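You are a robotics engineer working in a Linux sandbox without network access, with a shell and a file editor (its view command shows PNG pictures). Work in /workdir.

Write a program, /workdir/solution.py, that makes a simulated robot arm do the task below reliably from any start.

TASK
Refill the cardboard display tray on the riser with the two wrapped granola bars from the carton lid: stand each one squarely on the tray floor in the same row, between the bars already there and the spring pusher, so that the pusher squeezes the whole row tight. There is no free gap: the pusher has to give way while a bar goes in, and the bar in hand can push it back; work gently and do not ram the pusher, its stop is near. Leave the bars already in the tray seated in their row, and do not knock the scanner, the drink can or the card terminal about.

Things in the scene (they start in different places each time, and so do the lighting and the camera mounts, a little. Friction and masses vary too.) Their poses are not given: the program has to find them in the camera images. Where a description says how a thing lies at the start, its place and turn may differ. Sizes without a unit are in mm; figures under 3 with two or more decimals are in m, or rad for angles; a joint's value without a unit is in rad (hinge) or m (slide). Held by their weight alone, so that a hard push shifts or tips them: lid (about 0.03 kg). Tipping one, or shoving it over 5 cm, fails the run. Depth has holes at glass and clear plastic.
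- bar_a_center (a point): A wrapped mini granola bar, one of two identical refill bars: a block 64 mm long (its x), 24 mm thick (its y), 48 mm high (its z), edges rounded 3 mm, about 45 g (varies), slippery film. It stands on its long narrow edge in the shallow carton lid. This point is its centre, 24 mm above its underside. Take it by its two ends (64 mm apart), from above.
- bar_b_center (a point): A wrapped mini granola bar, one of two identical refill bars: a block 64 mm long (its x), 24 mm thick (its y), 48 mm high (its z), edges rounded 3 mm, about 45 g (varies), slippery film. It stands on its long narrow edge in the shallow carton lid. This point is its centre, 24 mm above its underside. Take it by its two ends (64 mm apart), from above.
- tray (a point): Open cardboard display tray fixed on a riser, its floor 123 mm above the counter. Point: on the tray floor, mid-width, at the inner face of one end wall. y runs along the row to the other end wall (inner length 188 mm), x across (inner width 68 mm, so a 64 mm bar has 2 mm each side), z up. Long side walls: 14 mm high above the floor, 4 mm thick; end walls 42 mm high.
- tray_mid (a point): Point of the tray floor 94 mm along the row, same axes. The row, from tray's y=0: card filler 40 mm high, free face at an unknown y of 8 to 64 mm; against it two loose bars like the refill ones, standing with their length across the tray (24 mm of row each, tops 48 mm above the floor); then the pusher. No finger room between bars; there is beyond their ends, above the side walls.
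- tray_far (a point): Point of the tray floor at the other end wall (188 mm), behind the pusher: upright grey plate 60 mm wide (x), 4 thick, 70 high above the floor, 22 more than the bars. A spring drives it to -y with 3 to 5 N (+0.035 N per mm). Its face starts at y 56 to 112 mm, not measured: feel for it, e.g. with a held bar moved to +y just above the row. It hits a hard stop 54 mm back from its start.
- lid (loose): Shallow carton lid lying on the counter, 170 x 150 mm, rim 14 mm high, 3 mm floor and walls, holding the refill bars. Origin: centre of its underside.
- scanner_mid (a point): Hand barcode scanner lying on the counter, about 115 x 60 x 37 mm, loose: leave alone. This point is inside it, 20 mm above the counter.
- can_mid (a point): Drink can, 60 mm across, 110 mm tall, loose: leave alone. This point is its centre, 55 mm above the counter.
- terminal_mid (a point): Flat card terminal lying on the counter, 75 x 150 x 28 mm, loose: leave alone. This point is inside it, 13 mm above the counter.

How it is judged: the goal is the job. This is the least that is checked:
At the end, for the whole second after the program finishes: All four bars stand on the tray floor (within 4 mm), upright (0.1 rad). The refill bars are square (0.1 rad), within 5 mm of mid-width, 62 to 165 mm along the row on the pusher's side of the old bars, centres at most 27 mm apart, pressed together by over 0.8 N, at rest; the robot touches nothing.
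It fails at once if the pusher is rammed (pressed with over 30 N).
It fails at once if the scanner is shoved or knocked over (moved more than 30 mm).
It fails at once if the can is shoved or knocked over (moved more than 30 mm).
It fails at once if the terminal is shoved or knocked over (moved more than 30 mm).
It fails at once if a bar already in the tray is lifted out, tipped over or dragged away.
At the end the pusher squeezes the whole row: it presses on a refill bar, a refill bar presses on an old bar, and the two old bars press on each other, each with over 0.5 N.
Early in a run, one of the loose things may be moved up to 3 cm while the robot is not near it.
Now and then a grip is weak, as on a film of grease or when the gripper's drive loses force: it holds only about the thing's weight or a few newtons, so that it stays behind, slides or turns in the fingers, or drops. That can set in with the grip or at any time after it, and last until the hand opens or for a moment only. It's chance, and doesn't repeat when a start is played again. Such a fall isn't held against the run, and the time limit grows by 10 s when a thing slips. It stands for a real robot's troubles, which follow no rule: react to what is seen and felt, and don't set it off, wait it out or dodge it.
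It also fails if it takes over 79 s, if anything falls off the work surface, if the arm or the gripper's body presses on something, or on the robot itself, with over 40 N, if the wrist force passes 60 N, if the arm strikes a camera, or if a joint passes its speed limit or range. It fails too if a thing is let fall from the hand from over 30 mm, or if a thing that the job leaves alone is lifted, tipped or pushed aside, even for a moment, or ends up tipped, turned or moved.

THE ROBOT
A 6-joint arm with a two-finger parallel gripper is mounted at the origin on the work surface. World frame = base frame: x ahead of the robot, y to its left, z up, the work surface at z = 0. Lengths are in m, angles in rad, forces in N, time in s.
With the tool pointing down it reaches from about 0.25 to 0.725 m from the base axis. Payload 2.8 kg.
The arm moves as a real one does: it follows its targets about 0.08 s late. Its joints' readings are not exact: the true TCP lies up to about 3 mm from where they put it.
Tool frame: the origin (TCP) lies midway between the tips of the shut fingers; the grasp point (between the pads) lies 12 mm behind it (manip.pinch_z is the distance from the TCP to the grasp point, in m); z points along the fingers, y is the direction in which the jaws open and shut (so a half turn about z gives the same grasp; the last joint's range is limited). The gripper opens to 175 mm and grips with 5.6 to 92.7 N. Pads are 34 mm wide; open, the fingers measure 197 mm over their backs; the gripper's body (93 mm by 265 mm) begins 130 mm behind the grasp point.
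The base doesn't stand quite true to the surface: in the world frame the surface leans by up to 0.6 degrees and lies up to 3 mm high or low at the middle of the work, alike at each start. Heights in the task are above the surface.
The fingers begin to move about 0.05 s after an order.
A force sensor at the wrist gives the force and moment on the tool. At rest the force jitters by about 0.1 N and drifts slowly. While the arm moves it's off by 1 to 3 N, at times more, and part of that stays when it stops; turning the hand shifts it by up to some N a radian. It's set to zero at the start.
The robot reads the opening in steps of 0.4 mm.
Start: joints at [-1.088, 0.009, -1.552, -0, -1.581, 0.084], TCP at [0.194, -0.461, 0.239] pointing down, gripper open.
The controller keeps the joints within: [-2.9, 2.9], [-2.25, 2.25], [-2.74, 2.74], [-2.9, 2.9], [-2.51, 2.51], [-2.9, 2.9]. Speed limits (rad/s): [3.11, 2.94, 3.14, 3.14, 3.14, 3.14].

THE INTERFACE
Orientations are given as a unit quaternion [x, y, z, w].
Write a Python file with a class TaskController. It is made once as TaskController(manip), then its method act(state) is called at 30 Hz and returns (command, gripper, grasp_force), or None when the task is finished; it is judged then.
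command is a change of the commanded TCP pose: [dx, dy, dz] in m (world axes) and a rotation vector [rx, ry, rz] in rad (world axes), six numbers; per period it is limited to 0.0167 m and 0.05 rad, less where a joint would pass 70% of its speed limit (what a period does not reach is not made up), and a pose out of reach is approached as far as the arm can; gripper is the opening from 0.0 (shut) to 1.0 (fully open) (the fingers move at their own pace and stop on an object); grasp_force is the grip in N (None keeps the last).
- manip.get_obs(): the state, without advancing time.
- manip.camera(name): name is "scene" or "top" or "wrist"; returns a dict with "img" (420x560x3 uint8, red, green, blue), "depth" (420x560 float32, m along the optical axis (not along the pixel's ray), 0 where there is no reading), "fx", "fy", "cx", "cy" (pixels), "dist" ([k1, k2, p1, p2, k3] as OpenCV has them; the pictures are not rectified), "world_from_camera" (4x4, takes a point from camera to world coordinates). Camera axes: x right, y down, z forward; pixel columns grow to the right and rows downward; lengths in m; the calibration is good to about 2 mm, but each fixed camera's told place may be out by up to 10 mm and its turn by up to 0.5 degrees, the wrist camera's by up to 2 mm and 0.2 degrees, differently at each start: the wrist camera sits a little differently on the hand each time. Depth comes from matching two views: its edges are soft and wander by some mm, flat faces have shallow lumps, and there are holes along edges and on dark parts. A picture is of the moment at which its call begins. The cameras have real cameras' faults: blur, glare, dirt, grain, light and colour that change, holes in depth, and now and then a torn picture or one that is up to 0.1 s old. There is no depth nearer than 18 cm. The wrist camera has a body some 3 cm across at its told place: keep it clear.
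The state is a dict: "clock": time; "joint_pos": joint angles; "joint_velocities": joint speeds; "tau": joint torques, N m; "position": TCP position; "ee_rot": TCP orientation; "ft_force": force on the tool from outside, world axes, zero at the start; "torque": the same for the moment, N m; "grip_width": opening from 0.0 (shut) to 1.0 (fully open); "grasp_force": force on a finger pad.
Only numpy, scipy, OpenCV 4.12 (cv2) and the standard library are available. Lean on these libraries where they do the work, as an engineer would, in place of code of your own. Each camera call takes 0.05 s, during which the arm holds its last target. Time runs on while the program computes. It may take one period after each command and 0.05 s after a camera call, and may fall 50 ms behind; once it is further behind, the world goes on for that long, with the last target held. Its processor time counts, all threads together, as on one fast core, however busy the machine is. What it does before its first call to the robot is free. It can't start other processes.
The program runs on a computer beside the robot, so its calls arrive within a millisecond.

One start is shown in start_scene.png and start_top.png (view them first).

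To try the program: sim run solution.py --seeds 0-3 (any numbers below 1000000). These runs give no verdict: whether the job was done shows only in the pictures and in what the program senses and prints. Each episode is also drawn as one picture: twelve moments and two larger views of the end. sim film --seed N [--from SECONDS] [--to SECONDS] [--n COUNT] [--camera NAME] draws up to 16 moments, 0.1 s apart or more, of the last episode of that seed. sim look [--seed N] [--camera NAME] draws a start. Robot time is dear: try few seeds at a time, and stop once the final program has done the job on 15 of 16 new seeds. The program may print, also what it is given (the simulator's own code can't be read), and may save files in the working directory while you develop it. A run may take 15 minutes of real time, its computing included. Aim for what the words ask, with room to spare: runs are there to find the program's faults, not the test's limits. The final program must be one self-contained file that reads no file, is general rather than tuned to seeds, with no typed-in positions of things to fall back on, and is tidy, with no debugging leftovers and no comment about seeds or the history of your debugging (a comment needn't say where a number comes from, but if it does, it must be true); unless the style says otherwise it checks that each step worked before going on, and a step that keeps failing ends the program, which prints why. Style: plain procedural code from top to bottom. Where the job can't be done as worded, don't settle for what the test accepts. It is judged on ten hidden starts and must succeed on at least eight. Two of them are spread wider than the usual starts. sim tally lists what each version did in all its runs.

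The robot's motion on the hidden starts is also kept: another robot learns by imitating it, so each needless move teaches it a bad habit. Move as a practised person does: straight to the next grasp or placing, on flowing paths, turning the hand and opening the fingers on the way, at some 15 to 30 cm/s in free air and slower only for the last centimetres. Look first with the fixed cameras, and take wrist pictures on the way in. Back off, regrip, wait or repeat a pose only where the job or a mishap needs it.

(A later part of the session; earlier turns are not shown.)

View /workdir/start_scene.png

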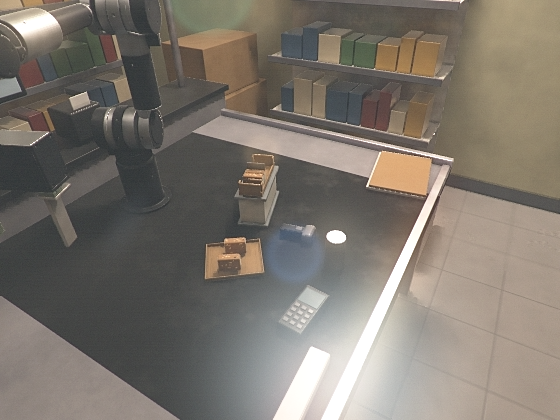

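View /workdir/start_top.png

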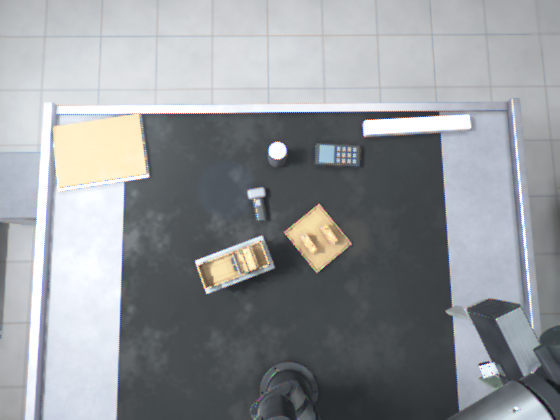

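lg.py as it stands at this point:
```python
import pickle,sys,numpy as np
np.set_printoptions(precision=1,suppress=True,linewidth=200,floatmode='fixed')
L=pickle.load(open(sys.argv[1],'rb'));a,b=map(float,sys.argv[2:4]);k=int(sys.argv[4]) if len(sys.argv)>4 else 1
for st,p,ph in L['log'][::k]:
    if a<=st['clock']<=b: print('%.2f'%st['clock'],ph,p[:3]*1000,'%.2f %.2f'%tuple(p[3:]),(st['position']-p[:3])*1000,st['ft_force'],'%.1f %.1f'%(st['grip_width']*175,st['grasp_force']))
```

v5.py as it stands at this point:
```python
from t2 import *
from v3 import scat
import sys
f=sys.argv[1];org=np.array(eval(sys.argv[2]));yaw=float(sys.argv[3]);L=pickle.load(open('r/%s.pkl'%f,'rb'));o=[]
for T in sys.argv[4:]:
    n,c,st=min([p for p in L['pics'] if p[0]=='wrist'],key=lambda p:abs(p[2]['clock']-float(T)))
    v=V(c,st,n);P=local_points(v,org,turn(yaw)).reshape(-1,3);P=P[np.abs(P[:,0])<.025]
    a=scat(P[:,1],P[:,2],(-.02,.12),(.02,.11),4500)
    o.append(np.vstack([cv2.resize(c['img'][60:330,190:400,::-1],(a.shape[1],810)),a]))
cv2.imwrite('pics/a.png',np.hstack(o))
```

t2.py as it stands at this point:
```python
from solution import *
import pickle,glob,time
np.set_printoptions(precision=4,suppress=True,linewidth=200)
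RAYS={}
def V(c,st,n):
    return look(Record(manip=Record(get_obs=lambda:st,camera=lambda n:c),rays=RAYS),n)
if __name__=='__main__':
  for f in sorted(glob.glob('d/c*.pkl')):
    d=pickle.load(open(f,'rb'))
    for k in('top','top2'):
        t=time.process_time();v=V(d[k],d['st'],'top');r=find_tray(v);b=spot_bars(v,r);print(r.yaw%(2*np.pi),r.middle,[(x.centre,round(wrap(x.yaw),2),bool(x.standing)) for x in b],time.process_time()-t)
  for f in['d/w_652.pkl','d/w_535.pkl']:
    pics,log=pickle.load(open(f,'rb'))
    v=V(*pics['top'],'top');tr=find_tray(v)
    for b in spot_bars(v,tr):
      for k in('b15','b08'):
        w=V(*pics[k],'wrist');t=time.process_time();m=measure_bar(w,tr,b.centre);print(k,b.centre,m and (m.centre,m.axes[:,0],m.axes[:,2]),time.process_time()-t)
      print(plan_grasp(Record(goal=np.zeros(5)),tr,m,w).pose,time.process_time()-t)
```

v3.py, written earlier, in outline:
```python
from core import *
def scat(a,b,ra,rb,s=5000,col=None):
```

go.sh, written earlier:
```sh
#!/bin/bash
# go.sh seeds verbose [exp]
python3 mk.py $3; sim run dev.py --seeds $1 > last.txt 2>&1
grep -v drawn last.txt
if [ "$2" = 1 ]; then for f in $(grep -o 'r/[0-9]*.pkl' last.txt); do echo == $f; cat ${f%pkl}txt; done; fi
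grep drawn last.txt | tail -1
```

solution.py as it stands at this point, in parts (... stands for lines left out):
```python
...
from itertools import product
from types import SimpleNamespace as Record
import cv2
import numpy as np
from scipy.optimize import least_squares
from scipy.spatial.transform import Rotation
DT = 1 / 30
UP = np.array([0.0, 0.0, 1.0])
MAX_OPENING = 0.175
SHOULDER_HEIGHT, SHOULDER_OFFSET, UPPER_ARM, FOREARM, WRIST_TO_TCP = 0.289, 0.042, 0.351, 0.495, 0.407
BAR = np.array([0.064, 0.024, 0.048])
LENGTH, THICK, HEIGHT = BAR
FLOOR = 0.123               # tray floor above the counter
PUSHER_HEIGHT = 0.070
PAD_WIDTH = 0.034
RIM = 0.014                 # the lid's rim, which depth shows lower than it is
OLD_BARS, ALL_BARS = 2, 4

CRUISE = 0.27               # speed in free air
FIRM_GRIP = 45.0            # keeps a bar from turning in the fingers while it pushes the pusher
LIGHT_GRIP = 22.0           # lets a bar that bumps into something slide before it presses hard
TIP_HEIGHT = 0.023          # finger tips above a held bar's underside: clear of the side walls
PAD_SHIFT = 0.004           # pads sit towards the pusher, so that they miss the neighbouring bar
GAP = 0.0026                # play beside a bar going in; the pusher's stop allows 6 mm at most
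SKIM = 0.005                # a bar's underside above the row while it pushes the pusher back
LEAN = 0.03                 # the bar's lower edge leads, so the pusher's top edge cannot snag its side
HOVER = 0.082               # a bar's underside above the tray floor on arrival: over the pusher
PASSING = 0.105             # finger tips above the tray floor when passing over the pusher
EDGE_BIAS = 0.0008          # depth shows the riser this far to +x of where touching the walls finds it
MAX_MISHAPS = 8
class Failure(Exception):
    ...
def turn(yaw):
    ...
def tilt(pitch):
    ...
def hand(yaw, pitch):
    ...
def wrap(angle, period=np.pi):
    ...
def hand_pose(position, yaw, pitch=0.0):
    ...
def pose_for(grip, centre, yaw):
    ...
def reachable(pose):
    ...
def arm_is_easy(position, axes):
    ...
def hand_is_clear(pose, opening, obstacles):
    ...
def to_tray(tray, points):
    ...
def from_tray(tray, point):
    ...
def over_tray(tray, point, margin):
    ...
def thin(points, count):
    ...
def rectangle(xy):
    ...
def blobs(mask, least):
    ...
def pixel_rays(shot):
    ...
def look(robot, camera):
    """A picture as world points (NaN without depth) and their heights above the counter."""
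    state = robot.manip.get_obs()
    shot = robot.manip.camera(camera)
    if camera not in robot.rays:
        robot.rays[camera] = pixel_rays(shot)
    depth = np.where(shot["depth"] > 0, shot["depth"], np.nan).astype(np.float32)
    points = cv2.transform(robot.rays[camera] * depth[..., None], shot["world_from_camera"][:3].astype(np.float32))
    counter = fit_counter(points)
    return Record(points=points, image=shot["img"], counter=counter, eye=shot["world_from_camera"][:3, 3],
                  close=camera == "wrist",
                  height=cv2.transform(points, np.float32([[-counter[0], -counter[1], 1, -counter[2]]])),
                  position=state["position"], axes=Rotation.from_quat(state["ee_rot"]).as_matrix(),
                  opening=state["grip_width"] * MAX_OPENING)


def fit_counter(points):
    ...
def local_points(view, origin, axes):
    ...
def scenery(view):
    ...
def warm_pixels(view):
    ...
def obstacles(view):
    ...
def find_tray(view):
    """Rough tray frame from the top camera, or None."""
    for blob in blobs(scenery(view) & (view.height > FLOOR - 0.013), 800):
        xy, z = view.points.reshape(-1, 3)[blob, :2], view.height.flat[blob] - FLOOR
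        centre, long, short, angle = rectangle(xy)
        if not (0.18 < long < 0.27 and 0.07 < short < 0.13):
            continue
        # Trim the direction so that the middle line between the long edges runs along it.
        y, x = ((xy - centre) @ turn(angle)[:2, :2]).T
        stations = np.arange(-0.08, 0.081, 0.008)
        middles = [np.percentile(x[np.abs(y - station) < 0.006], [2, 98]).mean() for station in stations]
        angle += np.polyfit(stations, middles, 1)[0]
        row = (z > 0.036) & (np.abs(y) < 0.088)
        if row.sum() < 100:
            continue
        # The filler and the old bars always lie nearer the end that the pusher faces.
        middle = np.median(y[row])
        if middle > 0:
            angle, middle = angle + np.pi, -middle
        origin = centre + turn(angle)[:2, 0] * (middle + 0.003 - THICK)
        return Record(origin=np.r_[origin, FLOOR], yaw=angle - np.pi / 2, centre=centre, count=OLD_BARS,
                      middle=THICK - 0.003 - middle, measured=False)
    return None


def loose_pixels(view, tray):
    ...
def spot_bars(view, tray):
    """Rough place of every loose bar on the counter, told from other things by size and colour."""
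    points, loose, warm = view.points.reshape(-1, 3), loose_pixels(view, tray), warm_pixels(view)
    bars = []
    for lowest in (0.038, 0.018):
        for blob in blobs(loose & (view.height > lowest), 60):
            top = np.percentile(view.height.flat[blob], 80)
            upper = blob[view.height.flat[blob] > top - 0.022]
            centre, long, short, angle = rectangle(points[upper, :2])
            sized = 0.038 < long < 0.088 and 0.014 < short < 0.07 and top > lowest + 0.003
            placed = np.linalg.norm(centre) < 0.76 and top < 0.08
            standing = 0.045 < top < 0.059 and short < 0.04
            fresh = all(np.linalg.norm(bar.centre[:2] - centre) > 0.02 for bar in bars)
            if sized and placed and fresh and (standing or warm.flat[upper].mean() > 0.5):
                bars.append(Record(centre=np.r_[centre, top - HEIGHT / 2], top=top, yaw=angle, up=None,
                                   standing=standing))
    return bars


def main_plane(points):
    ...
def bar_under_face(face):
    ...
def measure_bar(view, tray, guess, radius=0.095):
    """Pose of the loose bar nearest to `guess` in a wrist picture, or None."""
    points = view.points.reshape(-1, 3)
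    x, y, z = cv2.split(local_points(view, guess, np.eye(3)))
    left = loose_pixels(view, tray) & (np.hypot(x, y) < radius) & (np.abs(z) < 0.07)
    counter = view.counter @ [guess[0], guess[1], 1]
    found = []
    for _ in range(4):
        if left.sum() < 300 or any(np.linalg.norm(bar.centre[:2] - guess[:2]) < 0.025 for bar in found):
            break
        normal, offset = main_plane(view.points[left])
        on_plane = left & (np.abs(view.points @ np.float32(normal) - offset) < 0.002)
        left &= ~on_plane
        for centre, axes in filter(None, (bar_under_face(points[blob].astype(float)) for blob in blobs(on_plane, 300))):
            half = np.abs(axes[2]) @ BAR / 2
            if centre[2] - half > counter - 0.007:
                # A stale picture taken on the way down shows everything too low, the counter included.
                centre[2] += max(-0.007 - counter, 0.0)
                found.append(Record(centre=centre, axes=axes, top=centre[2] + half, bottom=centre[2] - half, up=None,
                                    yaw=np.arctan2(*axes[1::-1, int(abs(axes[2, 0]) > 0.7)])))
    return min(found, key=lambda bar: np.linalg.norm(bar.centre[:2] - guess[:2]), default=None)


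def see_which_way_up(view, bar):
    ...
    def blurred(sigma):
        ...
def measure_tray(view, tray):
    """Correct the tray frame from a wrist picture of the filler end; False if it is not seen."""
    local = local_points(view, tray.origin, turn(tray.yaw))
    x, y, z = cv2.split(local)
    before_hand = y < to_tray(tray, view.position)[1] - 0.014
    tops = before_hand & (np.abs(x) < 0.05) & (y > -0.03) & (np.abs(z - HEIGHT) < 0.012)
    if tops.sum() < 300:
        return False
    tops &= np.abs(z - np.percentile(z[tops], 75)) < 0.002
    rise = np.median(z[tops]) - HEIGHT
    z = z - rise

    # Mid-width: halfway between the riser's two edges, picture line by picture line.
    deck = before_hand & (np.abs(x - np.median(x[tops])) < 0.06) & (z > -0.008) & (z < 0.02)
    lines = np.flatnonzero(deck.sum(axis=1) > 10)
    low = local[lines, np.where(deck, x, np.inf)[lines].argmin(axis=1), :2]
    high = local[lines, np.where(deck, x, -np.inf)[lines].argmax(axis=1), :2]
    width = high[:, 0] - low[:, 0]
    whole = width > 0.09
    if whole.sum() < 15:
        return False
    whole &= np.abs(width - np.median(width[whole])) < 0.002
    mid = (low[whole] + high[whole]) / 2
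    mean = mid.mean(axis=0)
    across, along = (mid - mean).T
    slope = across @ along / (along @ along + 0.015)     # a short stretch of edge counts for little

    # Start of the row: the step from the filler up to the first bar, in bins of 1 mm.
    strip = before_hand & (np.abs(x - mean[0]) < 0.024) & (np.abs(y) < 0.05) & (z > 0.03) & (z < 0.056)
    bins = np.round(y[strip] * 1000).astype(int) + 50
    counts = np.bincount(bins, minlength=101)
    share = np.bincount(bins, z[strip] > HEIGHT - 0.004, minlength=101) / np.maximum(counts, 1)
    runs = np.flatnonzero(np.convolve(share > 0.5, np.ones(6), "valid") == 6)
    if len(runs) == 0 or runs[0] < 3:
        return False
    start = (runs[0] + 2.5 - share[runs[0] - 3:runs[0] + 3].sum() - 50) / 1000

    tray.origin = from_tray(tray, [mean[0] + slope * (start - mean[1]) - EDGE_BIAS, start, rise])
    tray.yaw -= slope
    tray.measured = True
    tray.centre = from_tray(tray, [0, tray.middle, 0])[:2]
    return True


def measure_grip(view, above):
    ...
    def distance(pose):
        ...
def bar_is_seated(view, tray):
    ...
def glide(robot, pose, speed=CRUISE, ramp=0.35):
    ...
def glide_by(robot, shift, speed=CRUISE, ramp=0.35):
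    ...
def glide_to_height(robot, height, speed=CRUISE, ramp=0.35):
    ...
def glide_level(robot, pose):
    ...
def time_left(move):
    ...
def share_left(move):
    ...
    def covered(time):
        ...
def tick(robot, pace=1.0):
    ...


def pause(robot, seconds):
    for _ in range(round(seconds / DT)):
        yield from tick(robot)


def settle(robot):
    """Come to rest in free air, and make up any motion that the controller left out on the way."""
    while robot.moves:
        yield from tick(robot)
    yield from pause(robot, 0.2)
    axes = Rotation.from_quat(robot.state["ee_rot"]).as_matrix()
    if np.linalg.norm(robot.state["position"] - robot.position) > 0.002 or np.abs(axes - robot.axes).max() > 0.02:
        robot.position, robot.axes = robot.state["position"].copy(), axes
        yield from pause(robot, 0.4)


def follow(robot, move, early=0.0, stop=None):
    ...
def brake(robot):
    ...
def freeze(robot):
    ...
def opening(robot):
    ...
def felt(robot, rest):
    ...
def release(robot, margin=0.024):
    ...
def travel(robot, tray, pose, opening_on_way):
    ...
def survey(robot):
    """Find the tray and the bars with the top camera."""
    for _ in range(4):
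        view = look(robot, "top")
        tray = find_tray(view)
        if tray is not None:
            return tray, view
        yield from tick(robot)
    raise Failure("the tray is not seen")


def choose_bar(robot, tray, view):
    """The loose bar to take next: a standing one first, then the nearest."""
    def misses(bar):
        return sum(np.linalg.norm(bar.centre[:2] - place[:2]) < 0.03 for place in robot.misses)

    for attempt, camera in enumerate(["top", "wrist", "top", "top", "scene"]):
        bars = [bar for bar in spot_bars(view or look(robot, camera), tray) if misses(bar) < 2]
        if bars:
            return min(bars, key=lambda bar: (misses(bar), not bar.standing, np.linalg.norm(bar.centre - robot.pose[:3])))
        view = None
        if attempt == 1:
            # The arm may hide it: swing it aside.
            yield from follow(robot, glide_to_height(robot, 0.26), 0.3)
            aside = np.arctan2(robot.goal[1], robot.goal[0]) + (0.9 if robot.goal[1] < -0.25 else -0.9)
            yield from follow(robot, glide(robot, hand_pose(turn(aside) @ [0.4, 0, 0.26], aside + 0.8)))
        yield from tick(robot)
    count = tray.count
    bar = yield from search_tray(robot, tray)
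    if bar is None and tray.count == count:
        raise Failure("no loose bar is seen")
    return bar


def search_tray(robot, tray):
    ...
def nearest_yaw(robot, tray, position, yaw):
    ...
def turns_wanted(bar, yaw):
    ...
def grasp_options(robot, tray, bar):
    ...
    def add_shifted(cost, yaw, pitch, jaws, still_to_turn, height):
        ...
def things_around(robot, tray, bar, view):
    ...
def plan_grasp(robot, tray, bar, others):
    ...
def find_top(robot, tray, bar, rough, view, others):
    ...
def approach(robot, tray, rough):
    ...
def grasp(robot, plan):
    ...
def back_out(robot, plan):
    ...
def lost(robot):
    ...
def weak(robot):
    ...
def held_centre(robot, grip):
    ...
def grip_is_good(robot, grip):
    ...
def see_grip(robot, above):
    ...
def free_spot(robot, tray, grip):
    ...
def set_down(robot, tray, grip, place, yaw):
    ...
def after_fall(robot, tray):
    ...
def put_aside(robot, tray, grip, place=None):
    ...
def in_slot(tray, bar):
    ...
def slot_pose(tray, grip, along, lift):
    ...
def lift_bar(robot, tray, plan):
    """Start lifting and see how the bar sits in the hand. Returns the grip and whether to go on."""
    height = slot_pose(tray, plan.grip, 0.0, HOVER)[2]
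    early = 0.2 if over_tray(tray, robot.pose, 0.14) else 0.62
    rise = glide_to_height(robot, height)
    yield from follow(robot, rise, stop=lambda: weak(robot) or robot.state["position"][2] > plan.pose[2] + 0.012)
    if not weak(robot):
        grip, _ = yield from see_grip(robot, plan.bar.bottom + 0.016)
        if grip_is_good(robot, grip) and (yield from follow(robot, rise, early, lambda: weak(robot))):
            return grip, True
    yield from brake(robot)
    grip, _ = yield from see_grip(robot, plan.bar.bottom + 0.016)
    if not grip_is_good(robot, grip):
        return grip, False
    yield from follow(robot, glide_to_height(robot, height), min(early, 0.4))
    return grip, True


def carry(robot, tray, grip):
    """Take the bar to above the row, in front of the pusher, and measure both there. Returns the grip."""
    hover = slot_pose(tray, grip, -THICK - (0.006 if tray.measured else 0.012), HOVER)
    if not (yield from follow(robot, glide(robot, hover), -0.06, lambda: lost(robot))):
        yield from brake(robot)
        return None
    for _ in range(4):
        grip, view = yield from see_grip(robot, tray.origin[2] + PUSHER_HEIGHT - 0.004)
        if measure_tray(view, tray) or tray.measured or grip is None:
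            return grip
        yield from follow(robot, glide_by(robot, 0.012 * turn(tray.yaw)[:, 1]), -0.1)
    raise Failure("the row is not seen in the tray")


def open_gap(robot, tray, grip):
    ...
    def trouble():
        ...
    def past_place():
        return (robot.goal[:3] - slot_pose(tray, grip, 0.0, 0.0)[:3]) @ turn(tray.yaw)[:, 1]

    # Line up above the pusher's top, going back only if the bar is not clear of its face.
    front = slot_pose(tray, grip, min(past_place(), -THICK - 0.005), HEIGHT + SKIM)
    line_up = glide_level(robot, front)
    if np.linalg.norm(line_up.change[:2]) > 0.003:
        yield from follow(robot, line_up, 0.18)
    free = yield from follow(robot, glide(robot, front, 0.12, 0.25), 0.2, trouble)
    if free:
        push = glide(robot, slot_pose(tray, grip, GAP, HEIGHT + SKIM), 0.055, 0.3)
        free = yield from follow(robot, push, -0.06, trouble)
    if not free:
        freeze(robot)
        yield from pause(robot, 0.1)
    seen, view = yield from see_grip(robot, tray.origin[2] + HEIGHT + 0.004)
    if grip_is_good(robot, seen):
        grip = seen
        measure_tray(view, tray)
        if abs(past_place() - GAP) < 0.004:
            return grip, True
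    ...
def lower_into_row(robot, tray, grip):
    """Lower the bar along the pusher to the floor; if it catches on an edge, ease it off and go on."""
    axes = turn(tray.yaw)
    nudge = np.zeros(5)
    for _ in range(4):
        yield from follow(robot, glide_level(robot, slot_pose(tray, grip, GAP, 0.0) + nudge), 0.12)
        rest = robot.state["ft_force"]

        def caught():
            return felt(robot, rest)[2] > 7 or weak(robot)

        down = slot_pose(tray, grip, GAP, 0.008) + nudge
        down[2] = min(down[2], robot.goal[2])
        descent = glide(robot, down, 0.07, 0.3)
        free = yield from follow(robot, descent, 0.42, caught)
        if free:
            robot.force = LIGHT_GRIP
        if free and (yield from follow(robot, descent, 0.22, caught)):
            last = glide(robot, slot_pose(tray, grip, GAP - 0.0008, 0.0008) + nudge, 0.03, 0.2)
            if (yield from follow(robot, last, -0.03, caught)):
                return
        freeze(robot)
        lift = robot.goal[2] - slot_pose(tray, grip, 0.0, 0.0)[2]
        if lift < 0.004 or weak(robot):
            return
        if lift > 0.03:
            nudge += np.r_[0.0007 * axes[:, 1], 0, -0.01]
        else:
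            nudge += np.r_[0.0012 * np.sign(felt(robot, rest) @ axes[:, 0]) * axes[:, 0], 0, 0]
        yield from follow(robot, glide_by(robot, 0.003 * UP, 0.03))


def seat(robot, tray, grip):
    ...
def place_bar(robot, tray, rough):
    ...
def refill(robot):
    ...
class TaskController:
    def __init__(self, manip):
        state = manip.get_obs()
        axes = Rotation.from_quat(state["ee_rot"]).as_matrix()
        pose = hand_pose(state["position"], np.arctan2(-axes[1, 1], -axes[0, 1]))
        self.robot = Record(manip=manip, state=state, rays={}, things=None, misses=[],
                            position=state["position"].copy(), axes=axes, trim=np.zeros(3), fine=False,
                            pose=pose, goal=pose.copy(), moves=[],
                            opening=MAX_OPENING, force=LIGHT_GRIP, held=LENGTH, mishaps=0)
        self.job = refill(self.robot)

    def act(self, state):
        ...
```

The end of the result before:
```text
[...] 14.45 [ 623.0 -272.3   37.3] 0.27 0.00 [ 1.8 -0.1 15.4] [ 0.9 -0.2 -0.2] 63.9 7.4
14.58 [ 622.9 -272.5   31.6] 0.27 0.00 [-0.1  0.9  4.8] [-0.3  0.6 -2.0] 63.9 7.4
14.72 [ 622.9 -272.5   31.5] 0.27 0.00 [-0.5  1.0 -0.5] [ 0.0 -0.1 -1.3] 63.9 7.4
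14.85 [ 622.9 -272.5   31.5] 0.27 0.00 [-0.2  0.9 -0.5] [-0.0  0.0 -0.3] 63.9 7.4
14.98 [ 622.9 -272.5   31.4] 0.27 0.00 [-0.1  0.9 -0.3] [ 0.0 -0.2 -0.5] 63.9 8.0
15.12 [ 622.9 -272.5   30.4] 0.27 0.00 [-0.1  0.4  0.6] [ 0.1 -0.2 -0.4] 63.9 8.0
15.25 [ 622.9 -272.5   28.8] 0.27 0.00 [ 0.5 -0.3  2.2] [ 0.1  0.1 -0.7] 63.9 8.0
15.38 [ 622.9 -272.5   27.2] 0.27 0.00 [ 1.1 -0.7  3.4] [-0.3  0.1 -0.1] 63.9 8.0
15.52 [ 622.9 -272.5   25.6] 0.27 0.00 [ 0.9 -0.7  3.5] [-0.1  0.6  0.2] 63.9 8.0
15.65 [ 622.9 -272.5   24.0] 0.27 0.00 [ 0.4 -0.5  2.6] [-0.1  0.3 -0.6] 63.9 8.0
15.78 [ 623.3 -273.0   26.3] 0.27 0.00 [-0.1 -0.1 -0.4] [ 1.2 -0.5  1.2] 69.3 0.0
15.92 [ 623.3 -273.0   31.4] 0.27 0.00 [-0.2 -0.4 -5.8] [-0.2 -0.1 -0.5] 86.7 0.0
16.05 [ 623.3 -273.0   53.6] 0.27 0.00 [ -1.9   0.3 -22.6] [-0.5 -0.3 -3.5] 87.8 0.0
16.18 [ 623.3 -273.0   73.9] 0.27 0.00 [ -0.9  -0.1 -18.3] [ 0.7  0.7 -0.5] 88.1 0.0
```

```bash
cd /workdir; P() { python3 lg.py "$@" | cut -d' ' -f1,3- | cut -c1-110; echo; }; P r/5441102.pkl 7.4 8.25 1; grep -hE "measure_tray|measure_grip" r/5441102.txt r/16744390.txt r/3557255.txt | cut -c1-85;  python3 v5.py 5441102 "$(grep measure_tray r/5441102.txt | sed -n 2p | sed 's/.*origin=\[\([^]]*\)\].*/\1/' | awk '{print "["$1","$2","$3"]"}')" -.27 6.2 7.67 22.87
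```

View /workdir/pics/a.png

```text
7.40 [467.4 233.3 196.6] -0.27 -0.03 [-1.5 -4.8  0.2] [-1.2 -4.6 -1.7] 63.9 44.9
7.43 [467.7 234.2 196.6] -0.27 -0.03 [-1.2 -4.0  0.2] [-0.8 -4.5 -2.3] 63.9 44.9
7.47 [467.8 234.8 196.6] -0.27 -0.03 [-1.0 -3.0  0.2] [-1.0 -4.3 -1.8] 63.9 44.9
7.50 [467.9 235.1 196.6] -0.27 -0.03 [-0.7 -2.0  0.2] [-0.9 -4.3 -1.7] 63.9 44.9
7.53 [467.9 235.2 196.6] -0.27 -0.03 [-0.4 -1.1  0.2] [-0.8 -4.6 -1.5] 63.9 44.9
7.57 [467.9 235.2 196.6] -0.27 -0.03 [-0.2 -0.4  0.2] [-0.7 -4.4 -1.7] 63.9 44.9
7.60 [467.9 235.2 196.6] -0.27 -0.03 [-0.1  0.0  0.2] [-0.7 -4.7 -1.5] 63.9 44.9
7.63 [467.9 235.2 196.6] -0.27 -0.03 [-0.1  0.2  0.3] [-0.9 -4.5 -1.6] 63.9 44.9
7.67 [468.0 235.2 196.6] -0.27 -0.03 [-0.1  0.2  0.3] [-1.3 -4.9 -1.0] 63.9 44.9
7.75 [468.0 235.2 196.6] -0.27 -0.03 [-0.1  0.2  0.3] [-1.3 -4.7 -1.0] 63.9 44.9
7.78 [468.1 235.2 196.6] -0.27 -0.03 [-0.3  0.2  0.3] [-1.3 -4.7 -1.1] 63.9 44.9
7.82 [468.2 235.2 196.5] -0.27 -0.03 [-0.4  0.2  0.3] [-1.8 -4.6 -1.1] 63.9 44.9
7.85 [468.3 235.2 196.4] -0.27 -0.03 [-0.4  0.2  0.5] [-2.1 -4.5 -1.1] 63.9 44.9
7.88 [468.3 235.2 196.0] -0.27 -0.03 [-0.4  0.2  0.9] [-2.2 -4.5 -0.9] 63.9 44.9
7.92 [468.3 235.2 195.2] -0.27 -0.03 [-0.4  0.2  1.7] [-2.3 -4.4 -0.8] 63.9 44.9
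7.95 [468.3 235.2 194.0] -0.27 -0.03 [-0.4  0.2  2.8] [-2.2 -4.2 -0.7] 63.9 44.9
7.98 [468.3 235.2 192.5] -0.27 -0.03 [-0.4  0.1  4.4] [-2.4 -4.3 -0.7] 63.9 44.9
8.02 [468.3 235.2 190.5] -0.27 -0.03 [-0.2  0.2  6.3] [-2.8 -4.9  0.1] 63.9 44.9
8.05 [468.3 235.2 188.4] -0.27 -0.03 [0.5 0.4 8.1] [-1.5 -4.7  0.8] 63.9 44.9
8.08 [468.3 235.2 186.1] -0.27 -0.03 [1.1 0.7 9.4] [-1.0 -4.8  1.3] 63.9 44.9
8.12 [468.3 235.2 183.7] -0.27 -0.03 [ 1.4  0.8 10.1] [-0.7 -4.8  1.4] 63.9 44.9
8.15 [468.3 235.2 181.4] -0.27 -0.03 [ 1.4  0.8 10.1] [-0.6 -4.5  1.4] 63.9 44.9
8.18 [468.3 235.2 179.1] -0.27 -0.03 [1.2 0.7 9.7] [-1.1 -1.3 -0.6] 63.9 44.3
8.22 [468.3 235.2 176.7] -0.27 -0.03 [1.2 0.7 9.3] [1.4 2.8 1.1] 63.9 45.0
8.25 [468.3 235.2 174.4] -0.27 -0.03 [1.2 0.7 9.0] [0.6 0.4 1.7] 63.9 45.0

3.87 measure_grip {centre=[ 0.0043 -0.0006 -0.0009] pitch=0.0}  3ms
6.15 measure_grip {centre=[ 0.0043 -0.001  -0.001 ] pitch=0.0}  3ms
6.15 measure_tray True {origin=[0.4511 0.1704 0.1204] yaw=-0.2691 centre=[0.4596 0.20
7.67 measure_grip {centre=[ 0.0041 -0.0008 -0.001 ] pitch=0.0}  8ms
7.67 measure_tray True {origin=[0.4512 0.1706 0.1204] yaw=-0.2707 centre=[0.4597 0.20
14.10 measure_grip {centre=[ 0.0033 -0.001  -0.0008] pitch=0.0}  3ms
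18.93 measure_grip {centre=[ 0.0027 -0.0008 -0.0011] pitch=0.0}  7ms
21.55 measure_grip {centre=[ 0.0028 -0.001  -0.0011] pitch=0.0}  8ms
21.55 measure_tray True {origin=[0.4513 0.1708 0.1204] yaw=-0.271 centre=[0.4598 0.20
22.87 measure_grip {centre=[ 0.003  -0.0006 -0.0011] pitch=0.0}  4ms
22.87 measure_tray True {origin=[0.4511 0.1701 0.1203] yaw=-0.2712 centre=[0.4596 0.2
3.73 measure_grip {centre=[ 0.0037 -0.0008 -0.0016] pitch=0.0}  8ms
5.95 measure_grip {centre=[ 0.0037 -0.0008 -0.0015] pitch=0.0}  8ms
5.95 measure_tray True {origin=[0.5605 0.1552 0.1171] yaw=0.1092 centre=[0.5579 0.178
7.50 measure_grip {centre=[ 0.0039 -0.0008 -0.0015] pitch=0.0}  3ms
7.50 measure_tray True {origin=[0.5604 0.1551 0.1172] yaw=0.1081 centre=[0.5578 0.178
13.17 measure_grip {centre=[ 0.0035 -0.0009 -0.0009] pitch=0.0}  3ms
15.25 measure_grip {centre=[ 0.0035 -0.001  -0.001 ] pitch=0.0}  3ms
15.25 measure_tray True {origin=[0.5603 0.1548 0.1171] yaw=0.1073 centre=[0.5578 0.17
16.57 measure_grip {centre=[ 0.0037 -0.0009 -0.0009] pitch=0.0}  4ms
16.57 measure_tray True {origin=[0.5604 0.1544 0.1171] yaw=0.1088 centre=[0.5578 0.17
3.47 measure_grip {centre=[ 0.0027 -0.001  -0.0007] pitch=0.0}  5ms
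5.58 measure_grip {centre=[ 0.0027 -0.0009 -0.0008] pitch=0.0}  3ms
5.58 measure_tray True {origin=[0.5642 0.1036 0.1201] yaw=-0.294 centre=[0.5783 0.150
6.97 measure_grip {centre=[ 0.0028 -0.0009 -0.0007] pitch=0.0}  3ms
6.97 measure_tray True {origin=[0.5639 0.1027 0.12  ] yaw=-0.2954 centre=[0.5781 0.14
12.50 measure_grip {centre=[ 0.0028 -0.0009 -0.0007] pitch=0.0}  6ms
14.52 measure_grip {centre=[ 0.003  -0.0006 -0.0007] pitch=0.0}  3ms
14.52 measure_tray True {origin=[0.5645 0.1035 0.12  ] yaw=-0.2947 centre=[0.5786 0.1
15.87 measure_grip {centre=[ 0.0029 -0.0008 -0.0007] pitch=0.0}  3ms
15.87 measure_tray True {origin=[0.5641 0.103  0.12  ] yaw=-0.2958 centre=[0.5783 0.1
```

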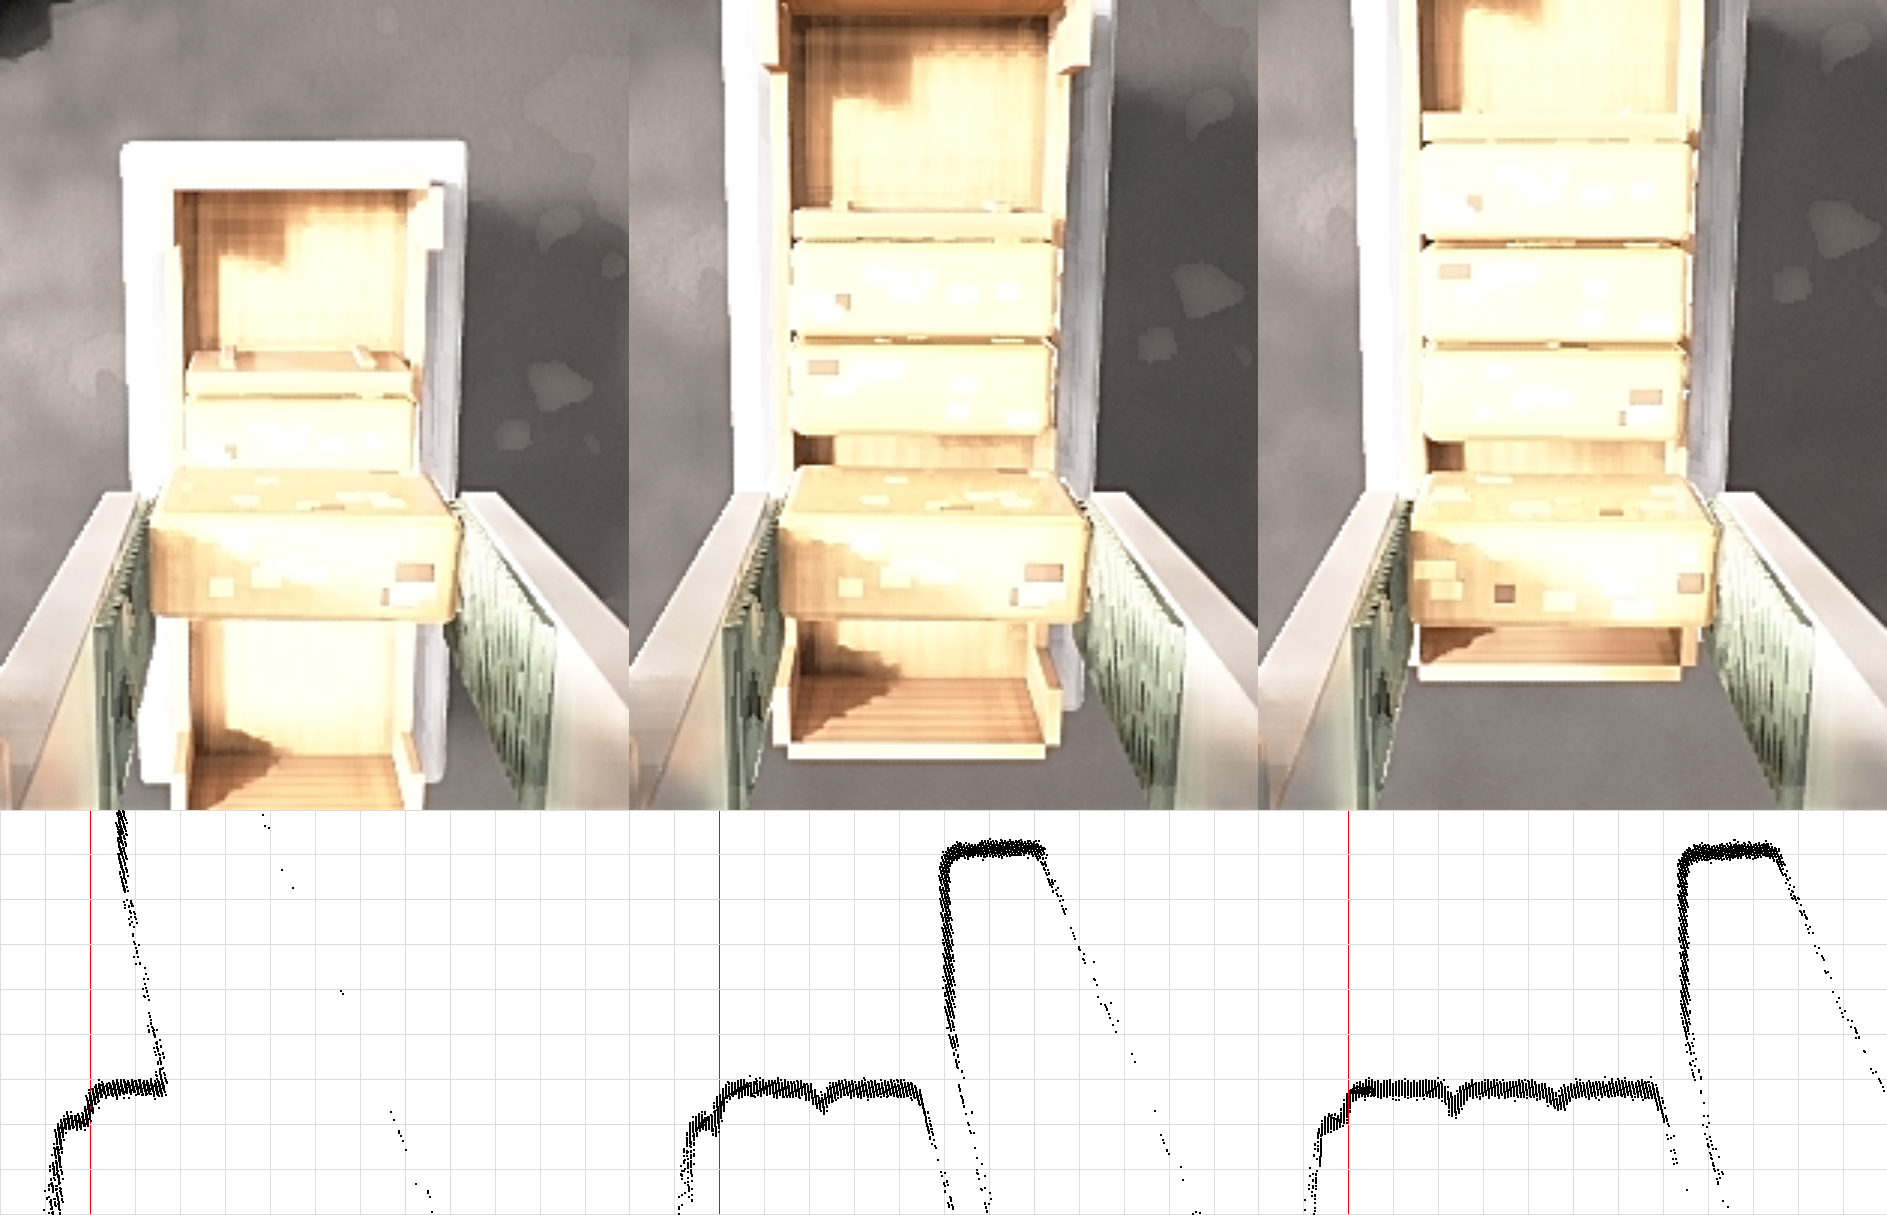

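```bash
cd /workdir; cat > e_probe.py <<'E'
_low=lower_into_row
def lower_into_row(robot,tray,grip):
    yield from follow(robot,glide(robot,slot_pose(tray,grip,GAP,HEIGHT+SKIM),.03))
    yield from follow(robot,glide(robot,slot_pose(tray,grip,GAP,.002),.06),-.3)
    robot.fine=False
    home=slot_pose(tray,grip,GAP,.002);zero=slot_pose(tray,grip,0,0);A=turn(tray.yaw)
    out=[robot.state['ft_force'].round(1)]
    for d in [-A[:,1]]+([A[:,1]] if tray.count==3 else []):
        rest=robot.state['ft_force'];_P('probe')
        yield from follow(robot,glide_by(robot,d*.008,.005,.1),stop=lambda:-felt(robot,rest)@d>3)
        out.append((((robot.state['position']-zero[:3])@A)*1000).round(1)[1]);freeze(robot)
        yield from follow(robot,glide(robot,home,.03),-.3)
    print('probe -y,+y',out)
    robot.fine=True
    yield from _low(robot,tray,grip)
E
for s in 18 22-23; do ./go.sh $s 0 e_probe.py | grep -E "probe|peaks| s:"; done
```

```text
  peaks (forces smoothed over 0.04 s; joint_speed as a share of its limit): {'wrist_N': 8.07, 'joint_speed': 0.38}
    probe -y,+y [array([ 0.2, -4.2, -0. ]), np.float64(0.2)]
    probe -y,+y [array([-1.3, -4.8,  0.8]), np.float64(0.2), np.float64(5.0)]
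  peaks (forces smoothed over 0.04 s; joint_speed as a share of its limit): {'wrist_N': 8.47, 'joint_speed': 0.24}
    probe -y,+y [array([-0.2, -4.1,  0.7]), np.float64(-0.2)]
    probe -y,+y [array([-0.5, -5.3,  0.5]), np.float64(0.7), np.float64(5.3)]
  peaks (forces smoothed over 0.04 s; joint_speed as a share of its limit): {'wrist_N': 8.4, 'joint_speed': 0.3}
    probe -y,+y [array([-0.4, -5.3, -0.3]), np.float64(-0.1)]
    probe -y,+y [array([-1. , -5.6,  0.5]), np.float64(-0.3), np.float64(4.2)]
```

```bash
cd /workdir; python3 - <<'E'
s=open('solution.py').read()
def rep(a,b):
    global s
    assert s.count(a)==1,(s.count(a),a)
    s=s.replace(a,b)
rep('''        descent = glide(robot, down, 0.07, 0.3)
        free = yield from follow(robot, descent, 0.42, caught)
        if free:
            robot.force = LIGHT_GRIP
        if free and (yield from follow(robot, descent, 0.22, caught)):''','''        if (yield from follow(robot, glide(robot, down, 0.065, 0.3), 0.22, caught)):''')
rep("GAP = 0.0026 ","GAP = 0.0024 ");rep("GAP - 0.0008, 0.0008","GAP - 0.0005, 0.0008")
rep("# lets a bar that bumps into something slide before it presses hard","# for closing the fingers, until they are known to be on a bar")
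open('solution.py','w').write(s)
E
cat > t8.py <<'E'
from t2 import *
from v3 import scat
seen=set();T=[]
for f in sorted(glob.glob('r/*.pkl')):
    try: L=pickle.load(open(f,'rb'))
    except Exception: continue
    n,c,st=L['pics'][0];k=round(c['world_from_camera'][0,3],5)
    if k in seen: continue
    seen.add(k);T.append((c,st))
pickle.dump(T,open('d/tops.pkl','wb'))
ims=[]
for c,st in T:
    v=V(c,st,'top');tr=find_tray(v)
    x,y,z=cv2.split(local_points(v,np.r_[tr.centre,0],turn(tr.yaw)));z=v.height-FLOOR
    m=(np.abs(x)<.026)&(np.abs(y)<.12)&(z>-.01);y=y[m];z=z[m]
    row=(z>.036)&(np.abs(y)<.088);mid=np.median(y[row])
    hi=row&(z>np.percentile(z[row],85));rear=(z>.008)&(z<.036)&(np.abs(y-mid)<.05)
    e=[np.median(y[(z>.015)&(s*y>.085)]) for s in(-1,1)]
    print('%.2f mid %.1f hi %.1f ends %.1f %.1f'%(tr.yaw,mid*1e3,(np.median(y[hi])-mid)*1e3,sum(e)/2*1e3,(e[1]-e[0])*1e3),tr.centre)
    if mid>-.016: ims.append(scat(y,z,(-.12,.12),(-.01,.07),2500))
while len(ims)%3: ims.append(ims[0]*0)
cv2.imwrite('pics/a.png',np.vstack([np.hstack(ims[i:i+3]) for i in range(0,len(ims),3)]))
E
python3 t8.py
```

View /workdir/pics/a.png

```text
-0.29 mid -15.4 hi 20.2 ends 1.3 187.7 [0.49   0.1968]
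-0.25 mid -44.1 hi 23.6 ends 2.7 194.2 [0.5739 0.2639]
-0.34 mid -51.4 hi 19.6 ends 0.6 185.6 [0.535  0.3454]
-0.29 mid -3.6 hi 23.4 ends 2.9 188.5 [0.5467 0.2943]
0.24 mid -27.7 hi 21.7 ends 0.1 188.9 [0.509  0.2411]
0.19 mid -37.1 hi 22.1 ends 2.0 194.1 [0.5261 0.2925]
-0.32 mid -3.9 hi 20.9 ends 4.2 188.4 [0.5442 0.1634]
-0.12 mid -54.9 hi 23.1 ends 4.3 191.8 [0.4186 0.2971]
0.11 mid -2.5 hi 18.4 ends 1.1 191.3 [0.5533 0.1764]
-0.29 mid -16.2 hi 23.6 ends 4.6 191.6 [0.4256 0.2444]
-0.35 mid -4.1 hi 21.7 ends 2.0 189.7 [0.6489 0.1213]
0.29 mid -34.6 hi 20.4 ends 2.9 191.2 [0.5323 0.2503]
0.05 mid -33.1 hi 20.0 ends 3.3 191.6 [0.5683 0.2709]
-0.30 mid -36.7 hi 22.6 ends 2.8 187.0 [0.4893 0.14  ]
-0.16 mid -35.7 hi 22.8 ends 2.9 188.8 [0.5623 0.2262]
-0.09 mid -22.3 hi 18.2 ends 2.1 190.7 [0.4331 0.1271]
-0.18 mid -10.1 hi 18.5 ends 2.1 190.4 [0.6025 0.132 ]
0.19 mid -6.4 hi 19.8 ends 2.6 189.8 [0.6412 0.1493]
-0.17 mid -7.5 hi 21.9 ends 0.5 189.2 [0.6009 0.2961]
-0.30 mid -27.9 hi 20.9 ends 3.7 192.3 [0.5809 0.1543]
-0.25 mid -51.4 hi 21.5 ends 0.8 189.6 [0.5605 0.201 ]
-0.28 mid -10.6 hi 22.0 ends 1.4 192.9 [0.4598 0.1974]
-0.09 mid -38.4 hi 13.9 ends 0.4 189.2 [0.5107 0.1109]
-0.01 mid -53.2 hi 21.2 ends 5.5 193.0 [0.5493 0.2374]
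```

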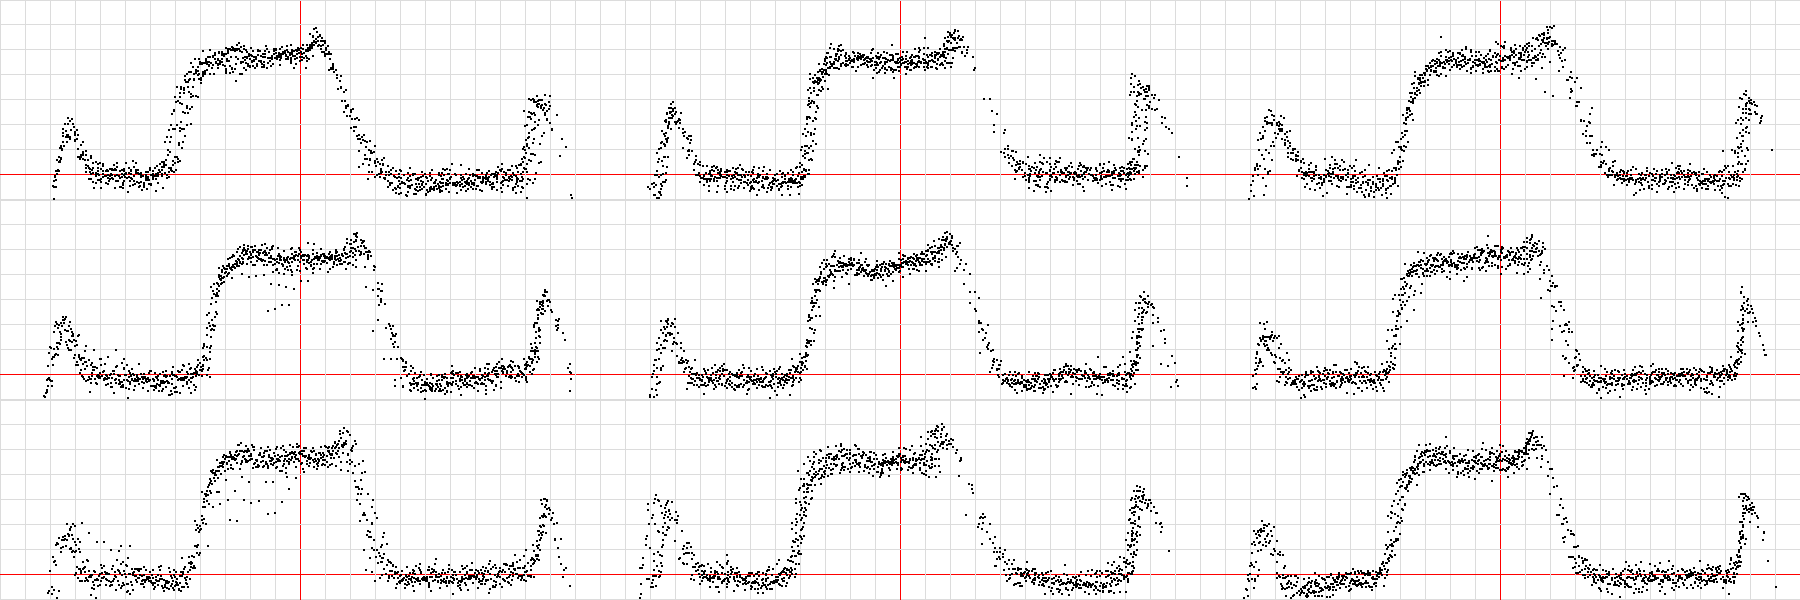

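```bash
cd /workdir; cp solution.py old.py; python3 - <<'E'
s=open('solution.py').read()
def rep(a,b):
    global s
    assert s.count(a)==1,(s.count(a),a)
    s=s.replace(a,b)
rep(s[s.index("        stations = np.arange"):s.index("        origin = centre + turn(angle)")],'''        stations = [at for at in np.arange(-0.08, 0.081, 0.008) if np.count_nonzero(np.abs(y - at) < 0.006) > 20]
        row = (z > 0.036) & (np.abs(y) < 0.088)
        if len(stations) < 10 or row.sum() < 100:
            continue
        middles = [np.percentile(x[np.abs(y - at) < 0.006], [2, 98]).mean() for at in stations]
        angle += np.polyfit(stations, middles, 1)[0]
        # The row lies nearer the filler end, and its highest part is on the pusher's side.
        middle = np.median(y[row])
        highest = np.median(y[row & (z > np.percentile(z[row], 85))])
        if (highest - middle) - middle < 0:
            angle, middle = angle + np.pi, -middle
''')
rep('''    whole &= np.abs(width - np.median(width[whole])) < 0.002
''','''    whole &= np.abs(width - np.percentile(width[whole], 50, method="nearest")) < 0.002
''')
rep(s[s.index("    runs = np.flatnonzero"):s.index("    tray.yaw -= slope")],'''    steps = [i for i in range(5, 96) if share[i - 1] <= 0.5 and (share[i:i + 6] > 0.5).all()
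             and share[i - 5:i - 1].mean() < 0.3 and counts[i - 5:i - 1].mean() > 0.3 * counts[i:i + 6].mean()]
    if not steps:
        return False
    step = min(steps, key=lambda i: abs(i - 50))
    start = (step + 2.5 - share[step - 3:step + 3].sum() - 50) / 1000

    shift = np.array([mean[0] + slope * (start - mean[1]) - EDGE_BIAS, start, rise])
    if tray.measured and np.linalg.norm(shift) > 0.006:
        return False
    tray.origin = from_tray(tray, shift)
''')
rep('''    for _ in range(4):
        view = look(robot, "top")
        tray = find_tray(view)''','''    for _ in range(6):
        view = look(robot, "top")
        tray = find_tray(view)''')
rep('enumerate(["top", "wrist", "top", "top", "scene"])','enumerate(["top", "top", "wrist", "top", "top", "scene"])')
rep("        if attempt == 1:\n","        if attempt == 2:\n")
rep("np.linalg.norm(centre) < 0.76","np.linalg.norm(centre) < 0.77")
rep('''    axes = Rotation.from_quat(robot.state["ee_rot"]).as_matrix()
    if np.linalg.norm(robot.state["position"] - robot.position) > 0.002 or np.abs(axes - robot.axes).max() > 0.02:
        robot.position, robot.axes = robot.state["position"].copy(), axes
        yield from pause(robot, 0.4)
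''','''    if not on_target(robot, 0.002):
        robot.position, robot.axes = robot.state["position"].copy(), tool_axes(robot.state)
        yield from pause(robot, 0.4)
''')
rep('''def settle(robot):''','''def on_target(robot, within):
    return (np.linalg.norm(robot.state["position"] - robot.goal[:3]) < within
            and np.abs(tool_axes(robot.state) - hand(*robot.goal[3:])).max() < 0.02)


def settle(robot):''')
rep('''def wrap(''','''def tool_axes(state):
    return Rotation.from_quat(state["ee_rot"]).as_matrix()


def wrap(''')
rep('axes=Rotation.from_quat(state["ee_rot"]).as_matrix(),','axes=tool_axes(state),')
rep('axes = Rotation.from_quat(state["ee_rot"]).as_matrix()\n','axes = tool_axes(state)\n')
rep('''        yield from brake(robot)
        return None
''','''        yield from brake(robot)
        return None
    if not on_target(robot, 0.004):
        yield from settle(robot)
        if not on_target(robot, 0.004):
            raise Failure("the hand cannot reach the row")
''')
rep('''        if abs(past_place() - GAP) < 0.004:
''','''        pusher_felt = min(np.array([robot.state["ft_force"], felt(robot, rest)]) @ turn(tray.yaw)[:, 1]) < -1.5
        if pusher_felt and abs(past_place() - GAP) < 0.004:
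''')
open('solution.py','w').write(s)
E
cat > t9.py <<'E'
from t2 import *
import old,copy
for c,st in pickle.load(open('d/tops.pkl','rb')):
    v=V(c,st,'top');a,b=find_tray(v),old.find_tray(v);assert np.abs(a.origin-b.origin).max()<1e-3 and len(spot_bars(v,a))==2
n_=0
for f in sorted(glob.glob('r/*.pkl')):
    try: L=pickle.load(open(f,'rb'))
    except Exception: continue
    n,c,st=L['pics'][0];tr=find_tray(V(c,st,n))
    for n,c,st in L['pics']:
        if n!='wrist' or st['grip_width']>.4 or not over_tray(tr,st['position'],0): continue
        v=V(c,st,n);t2=copy.deepcopy(tr);r0=old.measure_tray(v,t2);r=measure_tray(v,tr);n_+=1
        if r!=r0 or not r or np.abs(tr.origin-t2.origin).max()>3e-4: print(f,st['clock'],r0,r,tr.origin-t2.origin,to_tray(tr,st['position']))
print(n_)
E
python3 t9.py; python3 - <<'E'
import pickle,numpy as np
L=pickle.load(open('/workdir/r/1851969.pkl','rb'))['log']
t=np.array([s['clock'] for s,_,_ in L]);p=np.array([s['position'] for s,_,_ in L])
v=np.linalg.norm(np.diff(p,axis=0),axis=1)/np.diff(t)
import cv2
im=np.full((420,1800,3),255,np.uint8)
for k in range(5): cv2.line(im,(0,410-k*100),(1800,410-k*100),(200,200,200))
cv2.polylines(im,[np.c_[t[1:]*90,410-v*1000].astype(np.int32)],False,(0,0,0));cv2.polylines(im,[np.c_[t*90,410-p[:,2]*1000].astype(np.int32)],False,(0,0,255))
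cv2.imwrite('/workdir/pics/a.png',im)
E
```

View /workdir/pics/a.png

```text
r/21823789.pkl 11.1167 False False [0. 0. 0.] [-0.0016  0.019   0.0875]
r/6173771.pkl 10.5833 False False [0. 0. 0.] [-0.0061 -0.0244  0.043 ]
r/6173771.pkl 10.6667 False False [0. 0. 0.] [-0.004  -0.0235  0.0596]
r/6173771.pkl 11.05 False False [0. 0. 0.] [-0.0037 -0.0233  0.0978]
r/7146236.pkl 8.45 False False [0. 0. 0.] [0.0012 0.0309 0.0802]
r/7146236.pkl 13.5 False False [0. 0. 0.] [0.0033 0.0088 0.084 ]
166
```

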